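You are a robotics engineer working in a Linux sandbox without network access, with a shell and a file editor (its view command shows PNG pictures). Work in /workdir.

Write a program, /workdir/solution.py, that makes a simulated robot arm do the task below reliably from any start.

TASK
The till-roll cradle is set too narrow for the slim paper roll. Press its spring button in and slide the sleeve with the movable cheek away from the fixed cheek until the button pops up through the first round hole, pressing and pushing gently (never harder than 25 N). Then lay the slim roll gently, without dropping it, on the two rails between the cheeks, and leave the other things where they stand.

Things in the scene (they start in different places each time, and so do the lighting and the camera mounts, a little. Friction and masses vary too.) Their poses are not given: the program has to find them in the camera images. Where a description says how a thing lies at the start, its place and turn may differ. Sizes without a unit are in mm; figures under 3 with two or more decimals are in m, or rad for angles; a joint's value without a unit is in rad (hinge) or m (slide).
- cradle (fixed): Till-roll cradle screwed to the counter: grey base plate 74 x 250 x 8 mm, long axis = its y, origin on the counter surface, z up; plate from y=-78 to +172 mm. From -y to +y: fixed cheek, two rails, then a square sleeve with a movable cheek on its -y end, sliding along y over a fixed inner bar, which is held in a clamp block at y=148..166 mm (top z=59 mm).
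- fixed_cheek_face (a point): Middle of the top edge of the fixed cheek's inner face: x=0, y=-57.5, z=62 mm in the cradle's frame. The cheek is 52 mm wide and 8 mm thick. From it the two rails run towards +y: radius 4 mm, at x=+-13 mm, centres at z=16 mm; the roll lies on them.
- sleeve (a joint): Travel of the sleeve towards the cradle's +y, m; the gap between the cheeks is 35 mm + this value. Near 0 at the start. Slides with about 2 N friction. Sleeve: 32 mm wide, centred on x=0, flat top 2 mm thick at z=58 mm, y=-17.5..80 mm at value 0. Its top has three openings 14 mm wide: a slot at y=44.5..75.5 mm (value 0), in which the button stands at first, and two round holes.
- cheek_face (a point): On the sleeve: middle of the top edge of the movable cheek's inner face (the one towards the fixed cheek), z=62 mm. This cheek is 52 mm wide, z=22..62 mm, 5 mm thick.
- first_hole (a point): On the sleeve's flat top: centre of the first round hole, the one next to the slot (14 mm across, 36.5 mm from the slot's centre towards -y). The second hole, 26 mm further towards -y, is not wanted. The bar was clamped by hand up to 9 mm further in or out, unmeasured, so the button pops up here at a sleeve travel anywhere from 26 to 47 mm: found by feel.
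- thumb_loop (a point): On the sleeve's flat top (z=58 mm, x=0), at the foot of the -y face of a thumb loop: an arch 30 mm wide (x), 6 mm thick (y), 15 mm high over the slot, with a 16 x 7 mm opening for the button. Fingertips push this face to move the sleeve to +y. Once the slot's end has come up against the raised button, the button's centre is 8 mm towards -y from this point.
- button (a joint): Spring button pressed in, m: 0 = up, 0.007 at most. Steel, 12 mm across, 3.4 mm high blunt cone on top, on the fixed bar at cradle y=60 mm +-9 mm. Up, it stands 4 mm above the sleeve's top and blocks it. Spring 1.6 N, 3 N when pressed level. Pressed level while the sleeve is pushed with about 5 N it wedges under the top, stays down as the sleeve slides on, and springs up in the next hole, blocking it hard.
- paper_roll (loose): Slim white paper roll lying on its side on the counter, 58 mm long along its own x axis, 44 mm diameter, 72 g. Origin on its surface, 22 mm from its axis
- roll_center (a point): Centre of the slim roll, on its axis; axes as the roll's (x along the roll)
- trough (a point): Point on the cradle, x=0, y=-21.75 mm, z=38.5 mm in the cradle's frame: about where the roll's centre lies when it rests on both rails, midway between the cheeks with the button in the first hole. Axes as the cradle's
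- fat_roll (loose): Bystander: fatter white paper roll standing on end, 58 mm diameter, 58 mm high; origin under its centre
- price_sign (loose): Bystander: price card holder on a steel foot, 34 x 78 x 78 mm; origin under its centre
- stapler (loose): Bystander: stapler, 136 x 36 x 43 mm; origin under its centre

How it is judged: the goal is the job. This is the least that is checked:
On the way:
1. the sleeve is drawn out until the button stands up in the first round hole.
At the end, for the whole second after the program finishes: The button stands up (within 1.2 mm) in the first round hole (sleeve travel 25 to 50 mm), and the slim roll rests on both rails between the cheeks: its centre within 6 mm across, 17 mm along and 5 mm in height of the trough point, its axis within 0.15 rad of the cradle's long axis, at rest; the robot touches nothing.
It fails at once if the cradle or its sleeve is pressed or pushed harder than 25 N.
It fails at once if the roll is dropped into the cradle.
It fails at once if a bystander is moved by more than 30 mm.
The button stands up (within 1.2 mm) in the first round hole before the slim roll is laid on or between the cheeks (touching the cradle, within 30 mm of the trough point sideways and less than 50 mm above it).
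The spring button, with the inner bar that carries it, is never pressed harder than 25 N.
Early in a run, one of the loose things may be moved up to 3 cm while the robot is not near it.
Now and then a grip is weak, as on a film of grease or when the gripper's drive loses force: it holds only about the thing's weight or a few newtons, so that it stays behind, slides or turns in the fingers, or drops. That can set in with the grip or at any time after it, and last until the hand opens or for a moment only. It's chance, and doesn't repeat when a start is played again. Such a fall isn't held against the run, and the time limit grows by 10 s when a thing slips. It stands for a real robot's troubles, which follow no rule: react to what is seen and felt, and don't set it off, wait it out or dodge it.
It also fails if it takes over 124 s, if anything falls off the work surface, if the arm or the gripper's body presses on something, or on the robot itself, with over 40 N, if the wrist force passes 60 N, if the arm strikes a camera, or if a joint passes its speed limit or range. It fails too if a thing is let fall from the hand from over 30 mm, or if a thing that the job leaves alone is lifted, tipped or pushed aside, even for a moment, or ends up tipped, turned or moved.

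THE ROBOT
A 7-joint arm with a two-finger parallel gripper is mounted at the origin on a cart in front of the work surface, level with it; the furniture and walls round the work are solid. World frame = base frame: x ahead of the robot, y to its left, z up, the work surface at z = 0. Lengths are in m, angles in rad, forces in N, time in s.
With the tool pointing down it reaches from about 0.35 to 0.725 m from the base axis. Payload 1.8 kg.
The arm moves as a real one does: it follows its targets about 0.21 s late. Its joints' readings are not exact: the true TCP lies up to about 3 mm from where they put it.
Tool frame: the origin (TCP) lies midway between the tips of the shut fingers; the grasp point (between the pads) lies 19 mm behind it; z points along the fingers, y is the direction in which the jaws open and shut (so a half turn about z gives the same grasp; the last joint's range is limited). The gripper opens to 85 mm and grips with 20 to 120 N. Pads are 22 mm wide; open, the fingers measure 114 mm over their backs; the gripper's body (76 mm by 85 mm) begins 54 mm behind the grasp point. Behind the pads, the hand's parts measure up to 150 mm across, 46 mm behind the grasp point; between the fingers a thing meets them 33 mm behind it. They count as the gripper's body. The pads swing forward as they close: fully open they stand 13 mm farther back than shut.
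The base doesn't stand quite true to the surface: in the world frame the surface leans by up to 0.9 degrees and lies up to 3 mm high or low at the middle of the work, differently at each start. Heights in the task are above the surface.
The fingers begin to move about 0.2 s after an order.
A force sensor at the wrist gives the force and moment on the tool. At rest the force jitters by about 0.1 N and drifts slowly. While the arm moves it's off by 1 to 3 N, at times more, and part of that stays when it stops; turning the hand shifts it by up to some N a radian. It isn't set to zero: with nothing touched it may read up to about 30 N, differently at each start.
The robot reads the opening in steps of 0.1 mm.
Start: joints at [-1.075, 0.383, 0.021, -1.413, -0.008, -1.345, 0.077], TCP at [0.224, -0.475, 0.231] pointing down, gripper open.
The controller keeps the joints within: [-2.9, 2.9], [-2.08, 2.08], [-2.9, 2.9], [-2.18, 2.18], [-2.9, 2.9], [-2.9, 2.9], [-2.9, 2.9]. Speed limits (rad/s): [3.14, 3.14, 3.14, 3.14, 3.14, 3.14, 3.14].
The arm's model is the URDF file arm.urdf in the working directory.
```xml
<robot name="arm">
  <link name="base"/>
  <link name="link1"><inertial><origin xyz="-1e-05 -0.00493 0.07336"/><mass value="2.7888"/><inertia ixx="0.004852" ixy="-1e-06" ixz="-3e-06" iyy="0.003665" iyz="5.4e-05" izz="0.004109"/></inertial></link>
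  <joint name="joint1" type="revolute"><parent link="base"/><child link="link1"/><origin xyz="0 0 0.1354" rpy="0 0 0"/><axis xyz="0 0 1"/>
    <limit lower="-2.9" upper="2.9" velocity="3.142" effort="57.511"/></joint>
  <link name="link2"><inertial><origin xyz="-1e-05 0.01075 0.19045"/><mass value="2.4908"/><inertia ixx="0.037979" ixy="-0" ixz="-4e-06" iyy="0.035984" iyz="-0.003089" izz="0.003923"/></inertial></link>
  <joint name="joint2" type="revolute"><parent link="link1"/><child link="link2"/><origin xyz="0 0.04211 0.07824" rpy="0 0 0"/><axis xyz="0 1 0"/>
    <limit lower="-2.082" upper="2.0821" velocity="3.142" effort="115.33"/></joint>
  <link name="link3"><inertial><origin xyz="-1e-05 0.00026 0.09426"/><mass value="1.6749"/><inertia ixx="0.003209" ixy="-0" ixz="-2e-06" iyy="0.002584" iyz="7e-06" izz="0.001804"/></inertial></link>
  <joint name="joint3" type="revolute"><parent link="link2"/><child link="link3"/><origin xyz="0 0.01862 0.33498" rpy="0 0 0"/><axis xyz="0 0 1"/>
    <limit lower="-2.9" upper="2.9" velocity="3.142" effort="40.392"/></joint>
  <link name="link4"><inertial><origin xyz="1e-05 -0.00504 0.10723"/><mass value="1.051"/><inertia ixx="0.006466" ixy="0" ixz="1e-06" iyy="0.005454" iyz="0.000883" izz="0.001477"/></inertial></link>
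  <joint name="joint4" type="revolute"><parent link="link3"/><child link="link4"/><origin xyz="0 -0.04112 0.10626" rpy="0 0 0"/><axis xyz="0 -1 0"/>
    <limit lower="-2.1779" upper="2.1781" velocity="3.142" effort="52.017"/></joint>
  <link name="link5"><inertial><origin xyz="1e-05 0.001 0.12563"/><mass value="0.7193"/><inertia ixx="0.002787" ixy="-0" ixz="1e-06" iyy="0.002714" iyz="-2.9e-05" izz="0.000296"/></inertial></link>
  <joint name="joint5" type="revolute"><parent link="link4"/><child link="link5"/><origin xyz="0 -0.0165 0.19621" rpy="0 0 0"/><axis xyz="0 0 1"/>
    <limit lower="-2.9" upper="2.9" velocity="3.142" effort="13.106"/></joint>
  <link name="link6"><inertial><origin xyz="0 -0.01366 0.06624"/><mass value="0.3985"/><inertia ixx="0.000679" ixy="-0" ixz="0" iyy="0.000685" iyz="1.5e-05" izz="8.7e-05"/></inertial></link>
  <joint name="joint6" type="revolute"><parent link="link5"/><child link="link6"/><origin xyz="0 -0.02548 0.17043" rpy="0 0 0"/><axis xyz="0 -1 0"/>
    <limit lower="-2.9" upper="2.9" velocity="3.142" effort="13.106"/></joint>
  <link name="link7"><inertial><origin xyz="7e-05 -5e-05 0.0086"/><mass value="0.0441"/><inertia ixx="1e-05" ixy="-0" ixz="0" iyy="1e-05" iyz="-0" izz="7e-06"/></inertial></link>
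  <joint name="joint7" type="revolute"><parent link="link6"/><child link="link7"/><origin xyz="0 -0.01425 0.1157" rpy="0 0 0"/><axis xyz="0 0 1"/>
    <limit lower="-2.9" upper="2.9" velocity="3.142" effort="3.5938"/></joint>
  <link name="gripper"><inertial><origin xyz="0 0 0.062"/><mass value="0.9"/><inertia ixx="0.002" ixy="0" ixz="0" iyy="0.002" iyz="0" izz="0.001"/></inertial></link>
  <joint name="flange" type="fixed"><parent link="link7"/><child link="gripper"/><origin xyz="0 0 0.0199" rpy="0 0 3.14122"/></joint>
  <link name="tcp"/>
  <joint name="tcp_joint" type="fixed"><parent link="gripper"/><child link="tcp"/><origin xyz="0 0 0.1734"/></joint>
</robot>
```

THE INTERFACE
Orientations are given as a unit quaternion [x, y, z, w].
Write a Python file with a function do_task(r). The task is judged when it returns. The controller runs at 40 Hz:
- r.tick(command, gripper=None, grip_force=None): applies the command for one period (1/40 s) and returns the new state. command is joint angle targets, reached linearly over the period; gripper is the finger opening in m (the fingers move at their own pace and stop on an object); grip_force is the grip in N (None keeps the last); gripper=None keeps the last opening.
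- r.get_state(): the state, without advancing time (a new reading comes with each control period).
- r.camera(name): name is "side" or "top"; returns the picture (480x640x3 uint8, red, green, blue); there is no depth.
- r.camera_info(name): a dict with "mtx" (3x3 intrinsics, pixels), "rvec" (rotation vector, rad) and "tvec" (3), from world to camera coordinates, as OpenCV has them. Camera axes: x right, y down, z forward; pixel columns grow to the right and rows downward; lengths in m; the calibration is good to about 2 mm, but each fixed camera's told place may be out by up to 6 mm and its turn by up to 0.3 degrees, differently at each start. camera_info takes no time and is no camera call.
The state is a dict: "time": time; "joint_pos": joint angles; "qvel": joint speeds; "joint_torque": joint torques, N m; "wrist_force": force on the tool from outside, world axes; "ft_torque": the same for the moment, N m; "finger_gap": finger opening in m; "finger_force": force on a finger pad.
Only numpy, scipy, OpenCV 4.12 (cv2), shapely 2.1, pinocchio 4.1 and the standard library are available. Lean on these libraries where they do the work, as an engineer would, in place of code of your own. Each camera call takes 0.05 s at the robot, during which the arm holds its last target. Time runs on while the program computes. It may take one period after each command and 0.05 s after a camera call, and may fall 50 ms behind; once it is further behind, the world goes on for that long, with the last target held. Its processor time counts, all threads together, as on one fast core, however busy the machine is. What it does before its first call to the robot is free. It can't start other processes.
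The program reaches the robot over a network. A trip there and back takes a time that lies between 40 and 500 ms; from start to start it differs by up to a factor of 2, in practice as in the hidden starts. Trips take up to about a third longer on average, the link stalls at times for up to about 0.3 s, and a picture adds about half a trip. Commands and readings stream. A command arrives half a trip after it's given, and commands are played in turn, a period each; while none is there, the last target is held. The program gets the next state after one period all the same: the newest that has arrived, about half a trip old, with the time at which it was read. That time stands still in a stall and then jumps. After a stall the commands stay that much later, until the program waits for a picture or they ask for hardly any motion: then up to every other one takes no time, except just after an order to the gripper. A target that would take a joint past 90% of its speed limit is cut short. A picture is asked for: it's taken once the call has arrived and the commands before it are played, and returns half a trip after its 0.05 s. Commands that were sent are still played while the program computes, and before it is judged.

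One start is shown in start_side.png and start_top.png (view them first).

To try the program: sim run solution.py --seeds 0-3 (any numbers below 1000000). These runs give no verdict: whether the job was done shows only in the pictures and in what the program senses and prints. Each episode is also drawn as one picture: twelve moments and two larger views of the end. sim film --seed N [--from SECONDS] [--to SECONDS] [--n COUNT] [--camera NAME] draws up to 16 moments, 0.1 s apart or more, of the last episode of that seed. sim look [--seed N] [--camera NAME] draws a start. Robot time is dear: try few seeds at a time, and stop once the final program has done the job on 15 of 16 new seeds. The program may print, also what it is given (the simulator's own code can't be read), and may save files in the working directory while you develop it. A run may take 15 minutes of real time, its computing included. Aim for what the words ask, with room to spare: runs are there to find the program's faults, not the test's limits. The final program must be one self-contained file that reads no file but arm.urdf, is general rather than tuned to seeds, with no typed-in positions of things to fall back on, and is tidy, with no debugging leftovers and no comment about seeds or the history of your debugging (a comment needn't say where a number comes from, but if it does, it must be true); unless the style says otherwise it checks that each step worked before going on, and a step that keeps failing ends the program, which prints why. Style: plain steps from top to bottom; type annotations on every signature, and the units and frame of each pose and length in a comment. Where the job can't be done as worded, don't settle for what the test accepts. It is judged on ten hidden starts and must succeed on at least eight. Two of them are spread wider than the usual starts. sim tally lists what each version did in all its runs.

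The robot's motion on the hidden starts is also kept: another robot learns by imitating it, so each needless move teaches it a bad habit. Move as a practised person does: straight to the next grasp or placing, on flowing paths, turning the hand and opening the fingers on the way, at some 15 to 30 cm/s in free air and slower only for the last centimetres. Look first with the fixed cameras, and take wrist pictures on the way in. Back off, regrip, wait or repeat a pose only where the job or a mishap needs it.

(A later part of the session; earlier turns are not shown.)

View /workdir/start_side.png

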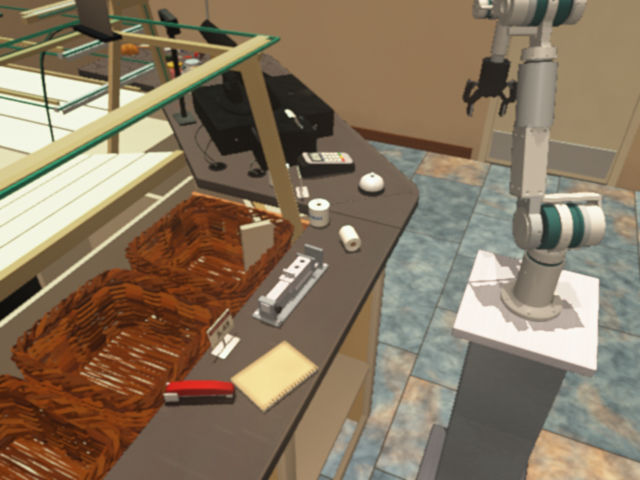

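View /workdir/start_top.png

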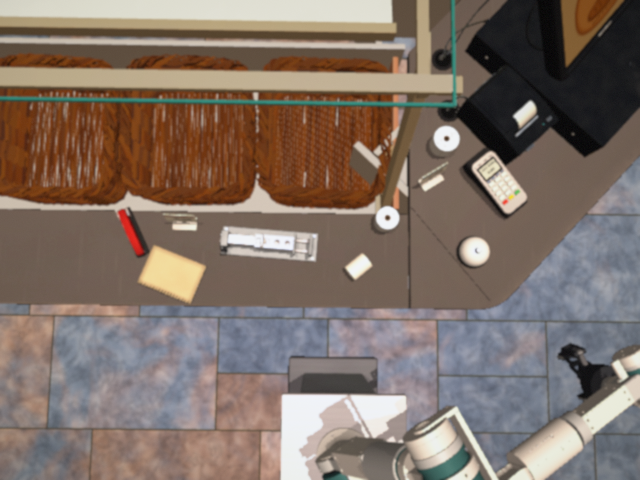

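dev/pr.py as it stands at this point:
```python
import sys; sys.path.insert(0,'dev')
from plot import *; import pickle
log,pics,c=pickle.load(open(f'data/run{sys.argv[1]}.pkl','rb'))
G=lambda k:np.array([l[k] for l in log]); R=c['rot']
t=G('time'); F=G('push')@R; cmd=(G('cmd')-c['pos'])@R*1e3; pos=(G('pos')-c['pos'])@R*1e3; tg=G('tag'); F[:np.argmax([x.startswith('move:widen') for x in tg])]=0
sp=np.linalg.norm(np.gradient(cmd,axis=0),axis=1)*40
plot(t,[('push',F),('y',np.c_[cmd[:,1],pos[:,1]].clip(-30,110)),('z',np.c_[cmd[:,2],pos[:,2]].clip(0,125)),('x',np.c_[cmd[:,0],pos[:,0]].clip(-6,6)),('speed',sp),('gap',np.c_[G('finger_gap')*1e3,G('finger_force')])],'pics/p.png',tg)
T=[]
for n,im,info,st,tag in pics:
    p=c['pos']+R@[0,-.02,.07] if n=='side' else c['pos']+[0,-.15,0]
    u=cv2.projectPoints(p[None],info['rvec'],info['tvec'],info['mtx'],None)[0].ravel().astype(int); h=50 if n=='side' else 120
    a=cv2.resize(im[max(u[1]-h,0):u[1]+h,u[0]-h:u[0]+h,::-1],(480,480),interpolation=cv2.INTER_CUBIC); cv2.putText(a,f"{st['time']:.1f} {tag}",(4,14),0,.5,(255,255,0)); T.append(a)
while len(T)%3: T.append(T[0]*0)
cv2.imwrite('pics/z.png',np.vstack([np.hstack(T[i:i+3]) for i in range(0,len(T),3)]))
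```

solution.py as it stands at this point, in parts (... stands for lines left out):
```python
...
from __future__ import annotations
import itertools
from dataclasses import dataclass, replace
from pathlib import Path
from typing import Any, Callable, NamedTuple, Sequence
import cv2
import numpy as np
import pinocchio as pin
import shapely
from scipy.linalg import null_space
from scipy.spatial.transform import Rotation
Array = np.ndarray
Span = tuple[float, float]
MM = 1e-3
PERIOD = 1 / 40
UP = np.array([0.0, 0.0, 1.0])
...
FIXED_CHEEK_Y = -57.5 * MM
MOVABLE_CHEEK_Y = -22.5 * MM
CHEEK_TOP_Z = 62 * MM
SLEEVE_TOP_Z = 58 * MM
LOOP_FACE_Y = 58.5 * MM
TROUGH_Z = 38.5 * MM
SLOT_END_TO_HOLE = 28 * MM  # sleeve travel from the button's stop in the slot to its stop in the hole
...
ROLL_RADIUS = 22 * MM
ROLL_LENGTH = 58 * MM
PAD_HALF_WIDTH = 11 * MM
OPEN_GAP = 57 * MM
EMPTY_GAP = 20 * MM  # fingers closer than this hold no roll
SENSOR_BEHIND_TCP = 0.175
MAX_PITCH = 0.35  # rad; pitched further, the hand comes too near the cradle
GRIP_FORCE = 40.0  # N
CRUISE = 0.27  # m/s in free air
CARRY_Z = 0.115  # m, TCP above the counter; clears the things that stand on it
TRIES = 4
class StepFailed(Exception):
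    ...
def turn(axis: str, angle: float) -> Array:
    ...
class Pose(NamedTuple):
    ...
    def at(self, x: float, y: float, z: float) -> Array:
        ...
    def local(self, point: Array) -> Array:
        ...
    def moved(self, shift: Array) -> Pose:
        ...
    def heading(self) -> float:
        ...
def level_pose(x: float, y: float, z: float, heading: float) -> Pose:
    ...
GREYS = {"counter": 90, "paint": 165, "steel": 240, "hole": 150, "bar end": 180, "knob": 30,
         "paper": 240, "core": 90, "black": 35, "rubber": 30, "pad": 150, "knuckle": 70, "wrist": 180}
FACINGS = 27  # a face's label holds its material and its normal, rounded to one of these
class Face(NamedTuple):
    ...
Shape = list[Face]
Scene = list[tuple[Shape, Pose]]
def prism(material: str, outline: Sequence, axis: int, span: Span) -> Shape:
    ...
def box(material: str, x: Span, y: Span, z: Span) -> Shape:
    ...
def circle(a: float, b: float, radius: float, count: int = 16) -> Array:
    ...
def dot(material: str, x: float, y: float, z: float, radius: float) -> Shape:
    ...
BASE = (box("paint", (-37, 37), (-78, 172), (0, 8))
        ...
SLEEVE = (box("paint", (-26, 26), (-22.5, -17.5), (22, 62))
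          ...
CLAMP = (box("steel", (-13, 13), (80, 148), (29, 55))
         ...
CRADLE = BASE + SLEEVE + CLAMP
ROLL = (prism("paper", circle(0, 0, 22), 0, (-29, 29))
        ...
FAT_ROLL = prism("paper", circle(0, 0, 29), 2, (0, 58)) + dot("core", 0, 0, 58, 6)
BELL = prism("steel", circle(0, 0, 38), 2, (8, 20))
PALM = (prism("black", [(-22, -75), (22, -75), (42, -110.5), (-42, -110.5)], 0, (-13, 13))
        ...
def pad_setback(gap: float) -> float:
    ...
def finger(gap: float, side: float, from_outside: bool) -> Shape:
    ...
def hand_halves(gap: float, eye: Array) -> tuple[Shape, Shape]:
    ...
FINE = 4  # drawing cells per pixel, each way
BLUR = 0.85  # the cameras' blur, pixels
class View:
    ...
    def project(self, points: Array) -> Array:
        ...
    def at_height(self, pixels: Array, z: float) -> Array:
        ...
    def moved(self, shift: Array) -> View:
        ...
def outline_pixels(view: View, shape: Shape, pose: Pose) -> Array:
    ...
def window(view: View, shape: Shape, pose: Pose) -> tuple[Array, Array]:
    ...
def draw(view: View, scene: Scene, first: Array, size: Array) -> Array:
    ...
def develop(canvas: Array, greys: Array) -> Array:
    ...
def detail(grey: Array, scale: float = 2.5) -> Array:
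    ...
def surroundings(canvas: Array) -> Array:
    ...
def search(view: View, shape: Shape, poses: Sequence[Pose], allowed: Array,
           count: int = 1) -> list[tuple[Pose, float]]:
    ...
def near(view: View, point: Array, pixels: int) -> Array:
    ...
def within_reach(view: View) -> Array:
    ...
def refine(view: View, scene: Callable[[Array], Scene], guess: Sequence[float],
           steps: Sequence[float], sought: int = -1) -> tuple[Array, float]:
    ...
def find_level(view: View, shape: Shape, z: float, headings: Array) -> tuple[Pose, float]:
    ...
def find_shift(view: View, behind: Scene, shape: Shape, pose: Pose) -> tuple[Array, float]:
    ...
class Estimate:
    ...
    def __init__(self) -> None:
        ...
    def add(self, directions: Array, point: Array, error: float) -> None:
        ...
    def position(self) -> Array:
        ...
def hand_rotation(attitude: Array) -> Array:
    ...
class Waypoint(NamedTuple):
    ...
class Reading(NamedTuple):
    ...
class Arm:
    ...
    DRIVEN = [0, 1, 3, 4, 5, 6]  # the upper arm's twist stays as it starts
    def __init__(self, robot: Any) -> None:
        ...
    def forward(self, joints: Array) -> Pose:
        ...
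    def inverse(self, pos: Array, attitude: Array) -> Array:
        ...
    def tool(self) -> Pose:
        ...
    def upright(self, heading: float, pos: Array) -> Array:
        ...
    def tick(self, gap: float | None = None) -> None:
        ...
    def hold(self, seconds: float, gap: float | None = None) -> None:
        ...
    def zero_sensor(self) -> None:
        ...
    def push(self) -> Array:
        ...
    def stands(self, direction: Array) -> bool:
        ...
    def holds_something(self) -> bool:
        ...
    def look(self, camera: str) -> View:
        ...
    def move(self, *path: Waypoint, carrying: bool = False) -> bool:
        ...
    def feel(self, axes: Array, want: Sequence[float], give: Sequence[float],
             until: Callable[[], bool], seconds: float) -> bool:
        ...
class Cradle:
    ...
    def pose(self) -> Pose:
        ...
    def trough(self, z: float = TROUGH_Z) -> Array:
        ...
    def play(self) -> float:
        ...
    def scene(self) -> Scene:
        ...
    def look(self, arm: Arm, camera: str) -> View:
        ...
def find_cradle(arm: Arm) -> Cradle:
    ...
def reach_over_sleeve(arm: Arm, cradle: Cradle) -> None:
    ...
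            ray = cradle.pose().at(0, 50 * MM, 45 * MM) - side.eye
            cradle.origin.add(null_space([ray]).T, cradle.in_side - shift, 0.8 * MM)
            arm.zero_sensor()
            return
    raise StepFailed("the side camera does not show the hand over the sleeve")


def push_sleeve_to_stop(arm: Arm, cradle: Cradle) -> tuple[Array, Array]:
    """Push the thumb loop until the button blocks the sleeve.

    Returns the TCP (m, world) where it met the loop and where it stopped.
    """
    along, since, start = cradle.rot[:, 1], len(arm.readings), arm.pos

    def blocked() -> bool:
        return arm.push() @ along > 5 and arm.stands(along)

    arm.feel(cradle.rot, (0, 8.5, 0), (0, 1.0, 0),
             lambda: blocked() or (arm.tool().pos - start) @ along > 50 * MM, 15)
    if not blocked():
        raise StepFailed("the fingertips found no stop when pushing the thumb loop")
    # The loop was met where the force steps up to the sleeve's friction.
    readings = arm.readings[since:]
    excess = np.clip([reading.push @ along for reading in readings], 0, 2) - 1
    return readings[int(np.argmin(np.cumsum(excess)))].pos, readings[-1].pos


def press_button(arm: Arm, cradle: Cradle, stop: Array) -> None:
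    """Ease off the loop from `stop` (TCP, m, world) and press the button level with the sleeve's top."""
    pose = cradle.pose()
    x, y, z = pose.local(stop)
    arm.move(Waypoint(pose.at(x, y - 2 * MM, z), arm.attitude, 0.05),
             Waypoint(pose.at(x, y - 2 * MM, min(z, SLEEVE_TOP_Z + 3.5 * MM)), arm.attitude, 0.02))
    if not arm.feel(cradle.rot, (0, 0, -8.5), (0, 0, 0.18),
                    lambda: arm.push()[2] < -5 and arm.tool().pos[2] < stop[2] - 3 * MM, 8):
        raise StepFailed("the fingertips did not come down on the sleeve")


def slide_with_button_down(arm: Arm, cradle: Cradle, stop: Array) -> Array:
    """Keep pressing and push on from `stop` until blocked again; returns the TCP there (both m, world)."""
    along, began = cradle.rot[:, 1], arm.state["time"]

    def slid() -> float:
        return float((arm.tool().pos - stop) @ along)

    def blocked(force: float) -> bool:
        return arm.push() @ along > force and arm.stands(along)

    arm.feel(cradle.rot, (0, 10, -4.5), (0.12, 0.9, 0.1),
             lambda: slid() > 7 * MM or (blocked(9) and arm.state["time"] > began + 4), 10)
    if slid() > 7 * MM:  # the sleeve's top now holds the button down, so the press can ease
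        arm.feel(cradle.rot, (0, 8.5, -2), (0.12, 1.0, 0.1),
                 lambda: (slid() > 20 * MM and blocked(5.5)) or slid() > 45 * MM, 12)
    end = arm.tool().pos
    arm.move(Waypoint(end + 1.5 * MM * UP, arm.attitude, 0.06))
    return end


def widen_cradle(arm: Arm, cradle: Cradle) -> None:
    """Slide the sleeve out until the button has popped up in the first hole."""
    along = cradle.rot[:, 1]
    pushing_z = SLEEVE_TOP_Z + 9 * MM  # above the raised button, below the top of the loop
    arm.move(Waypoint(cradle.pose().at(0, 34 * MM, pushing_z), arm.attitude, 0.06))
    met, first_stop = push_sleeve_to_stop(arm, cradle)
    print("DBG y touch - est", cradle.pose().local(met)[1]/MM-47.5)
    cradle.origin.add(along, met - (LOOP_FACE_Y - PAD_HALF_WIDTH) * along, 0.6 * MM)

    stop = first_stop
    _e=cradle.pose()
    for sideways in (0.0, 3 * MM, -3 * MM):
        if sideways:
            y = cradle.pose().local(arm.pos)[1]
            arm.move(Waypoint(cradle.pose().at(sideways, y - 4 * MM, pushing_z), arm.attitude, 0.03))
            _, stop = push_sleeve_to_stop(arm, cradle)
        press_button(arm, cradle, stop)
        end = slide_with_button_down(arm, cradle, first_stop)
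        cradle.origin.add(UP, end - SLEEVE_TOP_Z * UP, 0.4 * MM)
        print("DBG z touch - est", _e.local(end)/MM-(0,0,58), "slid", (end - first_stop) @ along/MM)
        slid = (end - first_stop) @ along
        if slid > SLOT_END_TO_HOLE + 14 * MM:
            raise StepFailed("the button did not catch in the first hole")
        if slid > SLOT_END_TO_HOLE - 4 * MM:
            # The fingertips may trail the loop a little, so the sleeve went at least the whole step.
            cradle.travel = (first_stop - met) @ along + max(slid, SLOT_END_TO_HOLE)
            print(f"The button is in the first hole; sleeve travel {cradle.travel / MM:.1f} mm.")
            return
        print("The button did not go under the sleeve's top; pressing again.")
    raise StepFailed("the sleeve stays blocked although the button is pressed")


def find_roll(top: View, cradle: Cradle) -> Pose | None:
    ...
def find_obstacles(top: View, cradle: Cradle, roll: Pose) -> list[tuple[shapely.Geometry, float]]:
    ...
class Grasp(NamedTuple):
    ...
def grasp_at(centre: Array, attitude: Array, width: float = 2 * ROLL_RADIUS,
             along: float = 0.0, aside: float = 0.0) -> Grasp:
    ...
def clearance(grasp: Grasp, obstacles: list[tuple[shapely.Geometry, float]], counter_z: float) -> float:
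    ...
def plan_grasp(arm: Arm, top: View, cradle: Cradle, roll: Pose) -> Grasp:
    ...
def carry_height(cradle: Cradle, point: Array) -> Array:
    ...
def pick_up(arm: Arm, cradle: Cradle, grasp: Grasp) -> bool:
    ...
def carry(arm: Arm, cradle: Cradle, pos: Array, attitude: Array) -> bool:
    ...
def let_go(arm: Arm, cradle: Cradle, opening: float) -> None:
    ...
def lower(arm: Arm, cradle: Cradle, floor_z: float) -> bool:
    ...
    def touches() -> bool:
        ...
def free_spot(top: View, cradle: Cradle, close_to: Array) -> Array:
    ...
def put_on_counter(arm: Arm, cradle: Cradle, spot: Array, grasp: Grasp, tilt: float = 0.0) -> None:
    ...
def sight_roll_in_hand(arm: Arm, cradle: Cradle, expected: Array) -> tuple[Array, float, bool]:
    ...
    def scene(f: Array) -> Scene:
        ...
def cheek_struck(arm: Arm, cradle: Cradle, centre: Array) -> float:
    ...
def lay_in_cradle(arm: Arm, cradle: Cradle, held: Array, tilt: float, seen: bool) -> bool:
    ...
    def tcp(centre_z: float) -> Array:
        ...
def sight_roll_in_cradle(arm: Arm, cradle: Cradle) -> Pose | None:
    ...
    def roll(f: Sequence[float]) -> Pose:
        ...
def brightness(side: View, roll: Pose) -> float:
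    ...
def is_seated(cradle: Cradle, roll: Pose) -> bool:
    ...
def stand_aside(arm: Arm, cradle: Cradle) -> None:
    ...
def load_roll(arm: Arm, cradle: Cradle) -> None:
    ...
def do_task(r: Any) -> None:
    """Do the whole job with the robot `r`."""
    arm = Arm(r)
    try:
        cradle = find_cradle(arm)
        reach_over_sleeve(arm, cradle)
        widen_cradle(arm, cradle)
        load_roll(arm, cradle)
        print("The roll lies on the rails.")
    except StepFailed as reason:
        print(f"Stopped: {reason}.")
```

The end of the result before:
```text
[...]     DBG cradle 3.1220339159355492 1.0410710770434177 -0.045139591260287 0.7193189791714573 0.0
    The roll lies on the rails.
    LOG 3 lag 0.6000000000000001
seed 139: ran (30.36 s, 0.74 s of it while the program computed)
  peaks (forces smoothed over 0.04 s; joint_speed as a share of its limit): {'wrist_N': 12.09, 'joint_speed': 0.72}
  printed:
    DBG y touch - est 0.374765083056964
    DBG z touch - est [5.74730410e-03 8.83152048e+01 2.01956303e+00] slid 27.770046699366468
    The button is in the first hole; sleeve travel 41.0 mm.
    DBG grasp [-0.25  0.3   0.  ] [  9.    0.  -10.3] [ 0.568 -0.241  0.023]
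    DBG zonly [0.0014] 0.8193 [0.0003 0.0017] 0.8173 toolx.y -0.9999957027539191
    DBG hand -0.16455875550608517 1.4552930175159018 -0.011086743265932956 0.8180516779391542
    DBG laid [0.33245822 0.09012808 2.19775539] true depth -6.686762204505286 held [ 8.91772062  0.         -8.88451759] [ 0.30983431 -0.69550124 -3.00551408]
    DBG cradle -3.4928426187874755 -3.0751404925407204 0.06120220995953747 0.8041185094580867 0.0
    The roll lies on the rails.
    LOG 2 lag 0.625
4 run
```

```bash
cd /workdir; python dev/pr.py 2; cp pics/z.png pics/z2.png; python dev/pr.py 1
```

View /workdir/pics/p.png

View /workdir/pics/z2.png

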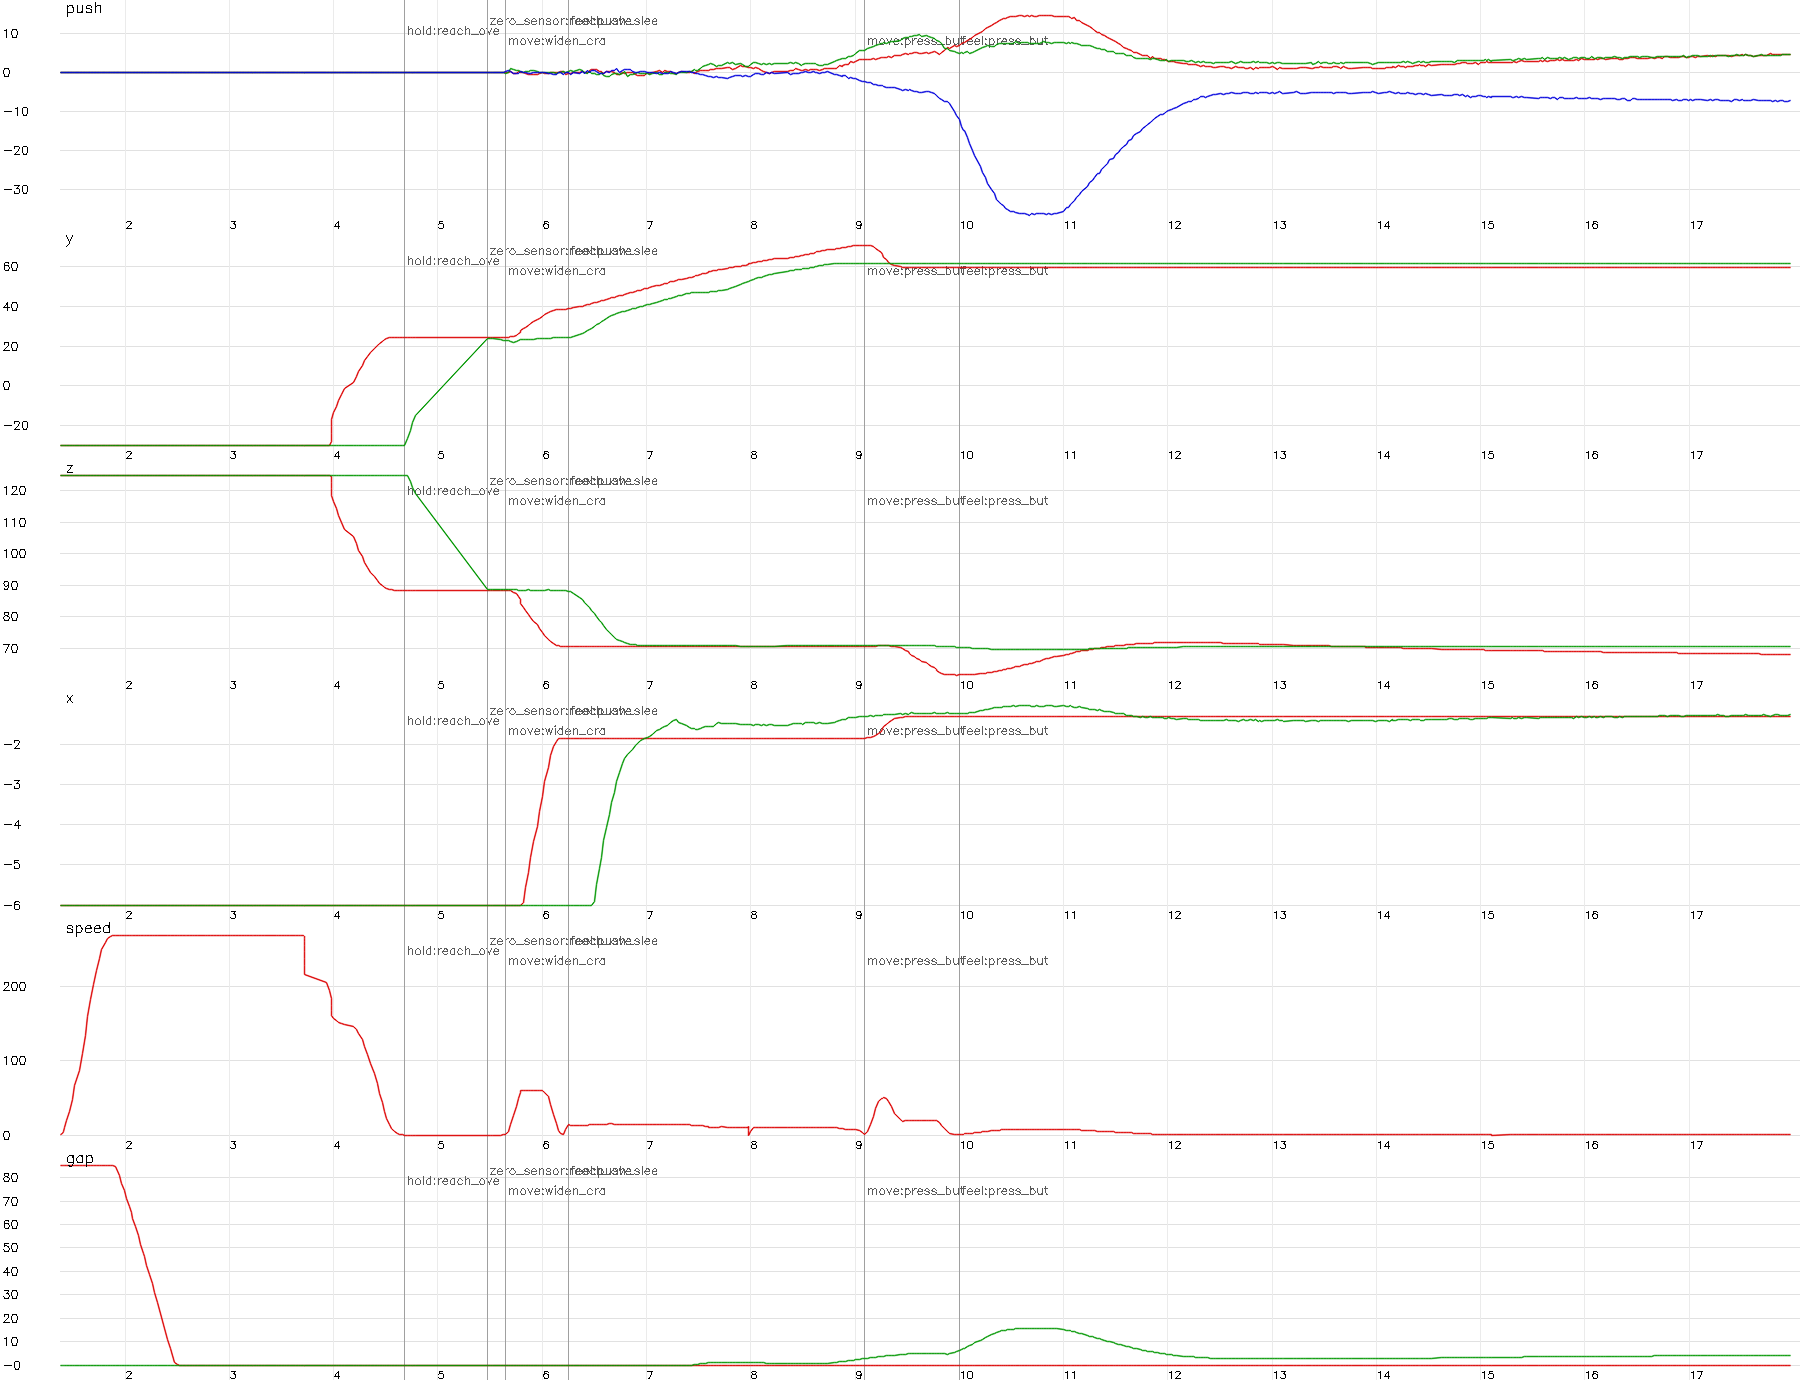

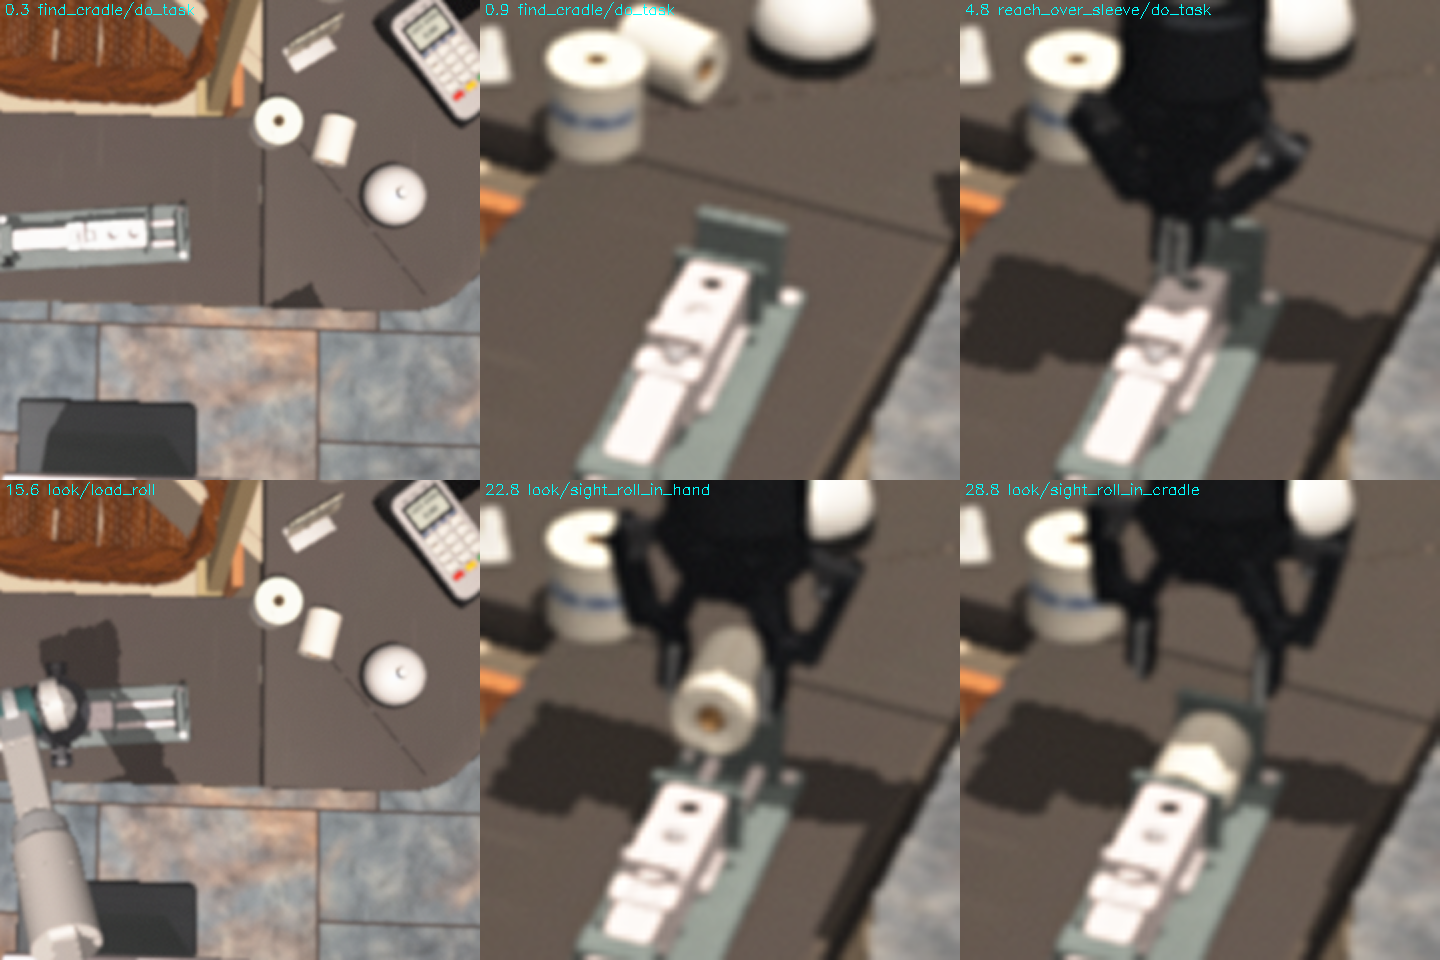

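```bash
cd /workdir; python - <<'E'
s=open('solution.py').read()
a=s.index('def press_button'); b=s.index('def slide_with_button_down')
s=s[:a]+'''def press_button(arm: Arm, cradle: Cradle, stop: Array) -> None:
    """Ease off the loop from `stop` (TCP, m, world) and press the button level with the sleeve's top."""
    pose = cradle.pose()
    x, y, z = pose.local(stop)
    arm.move(Waypoint(pose.at(x, y - 3 * MM, z), arm.attitude, 0.05),
             Waypoint(pose.at(x, y - 2.5 * MM, SLEEVE_TOP_Z + 1.5 * MM), arm.attitude, 0.012))

    def level() -> bool:
        return arm.push()[2] < -4.5 and pose.local(arm.tool().pos)[2] < SLEEVE_TOP_Z + 1 * MM

    if not arm.feel(cradle.rot, (0, -1, -8.5), (0.1, 0.2, 0.17), level, 8):
        raise StepFailed("the button cannot be pressed level")


'''+s[b:]
s=s.replace('''def push_sleeve_to_stop''','''def touch_sleeve(arm: Arm, cradle: Cradle) -> None:
    """Come down on the sleeve to learn its height, which the cameras give too roughly to pass over the button."""
    arm.move(Waypoint(cradle.pose().at(0, 28 * MM, SLEEVE_TOP_Z + 5 * MM), arm.attitude, 0.06))
    if not arm.feel(cradle.rot, (0, 0, -9), (0, 0, 0.21), lambda: arm.push()[2] < -3, 12):
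        raise StepFailed("the fingertips did not come down on the sleeve")
    print("DBG z touch - est", cradle.pose().local(arm.tool().pos)[2]/MM-58)
    cradle.origin.add(UP, arm.tool().pos - SLEEVE_TOP_Z * UP, 0.2 * MM)


def push_sleeve_to_stop''')
s=s.replace('''    pushing_z = SLEEVE_TOP_Z + 9 * MM  # above the raised button, below the top of the loop
    arm.move(Waypoint(cradle.pose().at(0, 34 * MM, pushing_z), arm.attitude, 0.06))
''','''    pushing_z = SLEEVE_TOP_Z + 6 * MM  # just above the raised button
    y = cradle.pose().local(arm.pos)[1]
    arm.move(Waypoint(cradle.pose().at(0, y, pushing_z), arm.attitude, 0.04),
             Waypoint(cradle.pose().at(0, 41 * MM, pushing_z), arm.attitude, 0.03))
''')
s=s.replace('''        cradle.origin.add(UP, end - SLEEVE_TOP_Z * UP, 0.4 * MM)
''','').replace('"DBG z touch - est", _e.local','"DBG end", _e.local')
s=s.replace('''        widen_cradle(arm, cradle)
''','''        touch_sleeve(arm, cradle)
        widen_cradle(arm, cradle)
''')
open('solution.py','w').write(s)
E
python dev/wrap.py; sim run dev/run.py --seeds 11,3,6,111 | grep -v drawn
```

```text
seed 11: ran (35.83 s, 0.73 s of it while the program computed)
  peaks (forces smoothed over 0.04 s; joint_speed as a share of its limit): {'wrist_N': 14.17, 'joint_speed': 0.29}
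  printed:
    DBG z touch - est -3.7745588196510838
    DBG y touch - est -2.2992252714021078
    DBG end [-0.49364797 89.14174009  0.69877379] slid 27.94086313962261
    The button is in the first hole; sleeve travel 42.2 mm.
    DBG grasp [-1.38  0.    0.  ] [  0.    0.  -12.4] [ 0.485 -0.192  0.017]
    DBG zonly [-0.0004] 0.8957 [-0.0019 -0.002 ] 0.9142 toolx.y -0.9999943955920854
    DBG hand -2.5179748444685766 -2.082215037500855 -0.06334219984285601 0.9279563542331185
    DBG laid [ 0.40261114 -0.03702244  1.04997077] true depth -13.472054877066853 held [ -1.25898742   0.         -14.52202565] [-0.48361571  0.12517598 -3.2749678 ]
    DBG cradle 3.8442751069157186 2.1527151363577786 0.024914566831607327 0.8809826090356625 0.0
    The roll lies on the rails.
    LOG 7 lag 0.625
seed 3: ran (37.24 s, 0.78 s of it while the program computed)
  peaks (forces smoothed over 0.04 s; joint_speed as a share of its limit): {'wrist_N': 12.6, 'joint_speed': 0.56}
  printed:
    DBG z touch - est -1.0490450165922383
    DBG y touch - est -0.11199280307524617
    DBG end [ 0.30687538 77.45741517  0.19448631] slid 27.936034377400283
    The button is in the first hole; sleeve travel 30.0 mm.
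    DBG grasp [-0.59  0.    0.  ] [  0.    0.  -12.4] [ 0.475 -0.157  0.019]
    DBG zonly [0.0007] 0.7396 [0.0027 0.0023] 0.7511 toolx.y -0.9999981695248722
    DBG hand 2.0261127030226116 2.257886665605561 -0.0253177684136098 0.7503100704945732
    DBG laid [ 0.20220351 -0.09353252  0.54997801] true depth -9.63194593110106 held [  1.01305635   0.         -10.18192394] [ 0.19772737 -0.10921016 -3.06126031]
    DBG cradle 0.3838182947021075 -0.9043644102011208 0.007548045992434188 0.7082445798674872 0.0
    The roll lies on the rails.
    LOG 6 lag 0.65
seed 6: ran (35.63 s, 0.72 s of it while the program computed)
  peaks (forces smoothed over 0.04 s; joint_speed as a share of its limit): {'wrist_N': 13.76, 'joint_speed': 0.24}
  printed:
    DBG z touch - est 2.0365370704221846
    DBG y touch - est -1.8520569354883918
    DBG end [-0.10910896 79.83173404  0.19258602] slid 27.85413077152413
    The button is in the first hole; sleeve travel 32.8 mm.
    DBG grasp [-2.02  0.    0.  ] [  0.    0.  -12.4] [ 0.409 -0.21   0.023]
    DBG zonly [0.0003] 0.8267 [-0.0003  0.0002] 0.8264 toolx.y -0.9999998171239317
    DBG hand 1.4019727385922818 0.6010664069519938 0.05552848891095337 0.828997199542855
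    DBG laid [0.0459313  0.02619318 2.20107187] true depth -9.63767233606637 held [  0.70098637   0.         -11.8387442 ] [ 1.09377857 -0.54682337 -3.04198978]
    DBG cradle 4.018992530898279 4.617172692055874 -0.04375284670974581 0.822514098519973 0.0
    The roll lies on the rails.
    LOG 5 lag 0.7000000000000001
seed 111: ran (39.52 s, 0.77 s of it while the program computed)
  peaks (forces smoothed over 0.04 s; joint_speed as a share of its limit): {'wrist_N': 12.9, 'joint_speed': 0.29}
  printed:
    DBG z touch - est 2.2832213250701585
    DBG y touch - est 0.20607183430881548
    DBG end [-0.1334025  82.27376708 -0.27388689] slid 27.85996339618603
    The button is in the first hole; sleeve travel 34.9 mm.
    DBG grasp [-1.86  0.    0.  ] [  0.    0.  -12.4] [ 0.436 -0.22   0.024]
    DBG zonly [-0.0009] 0.8023 [-0.0014 -0.002 ] 0.8038 toolx.y -0.9999962624458503
    DBG hand -1.0083298534322045 -2.0420709108965927 0.04483811406034004 0.8128065649030406
    DBG laid [-0.4797433  -0.07452842  4.10456191] true depth -10.377319608958942 held [ -0.50416493   0.         -14.48188152] [ 1.29080972 -0.59456466 -3.1352279 ]
    DBG cradle -4.597916651638376 0.03850236912214533 -0.007515507572133729 0.9302598205768386 0.0
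    The roll lies on the rails.
    LOG 8 lag 0.8
4 run
```

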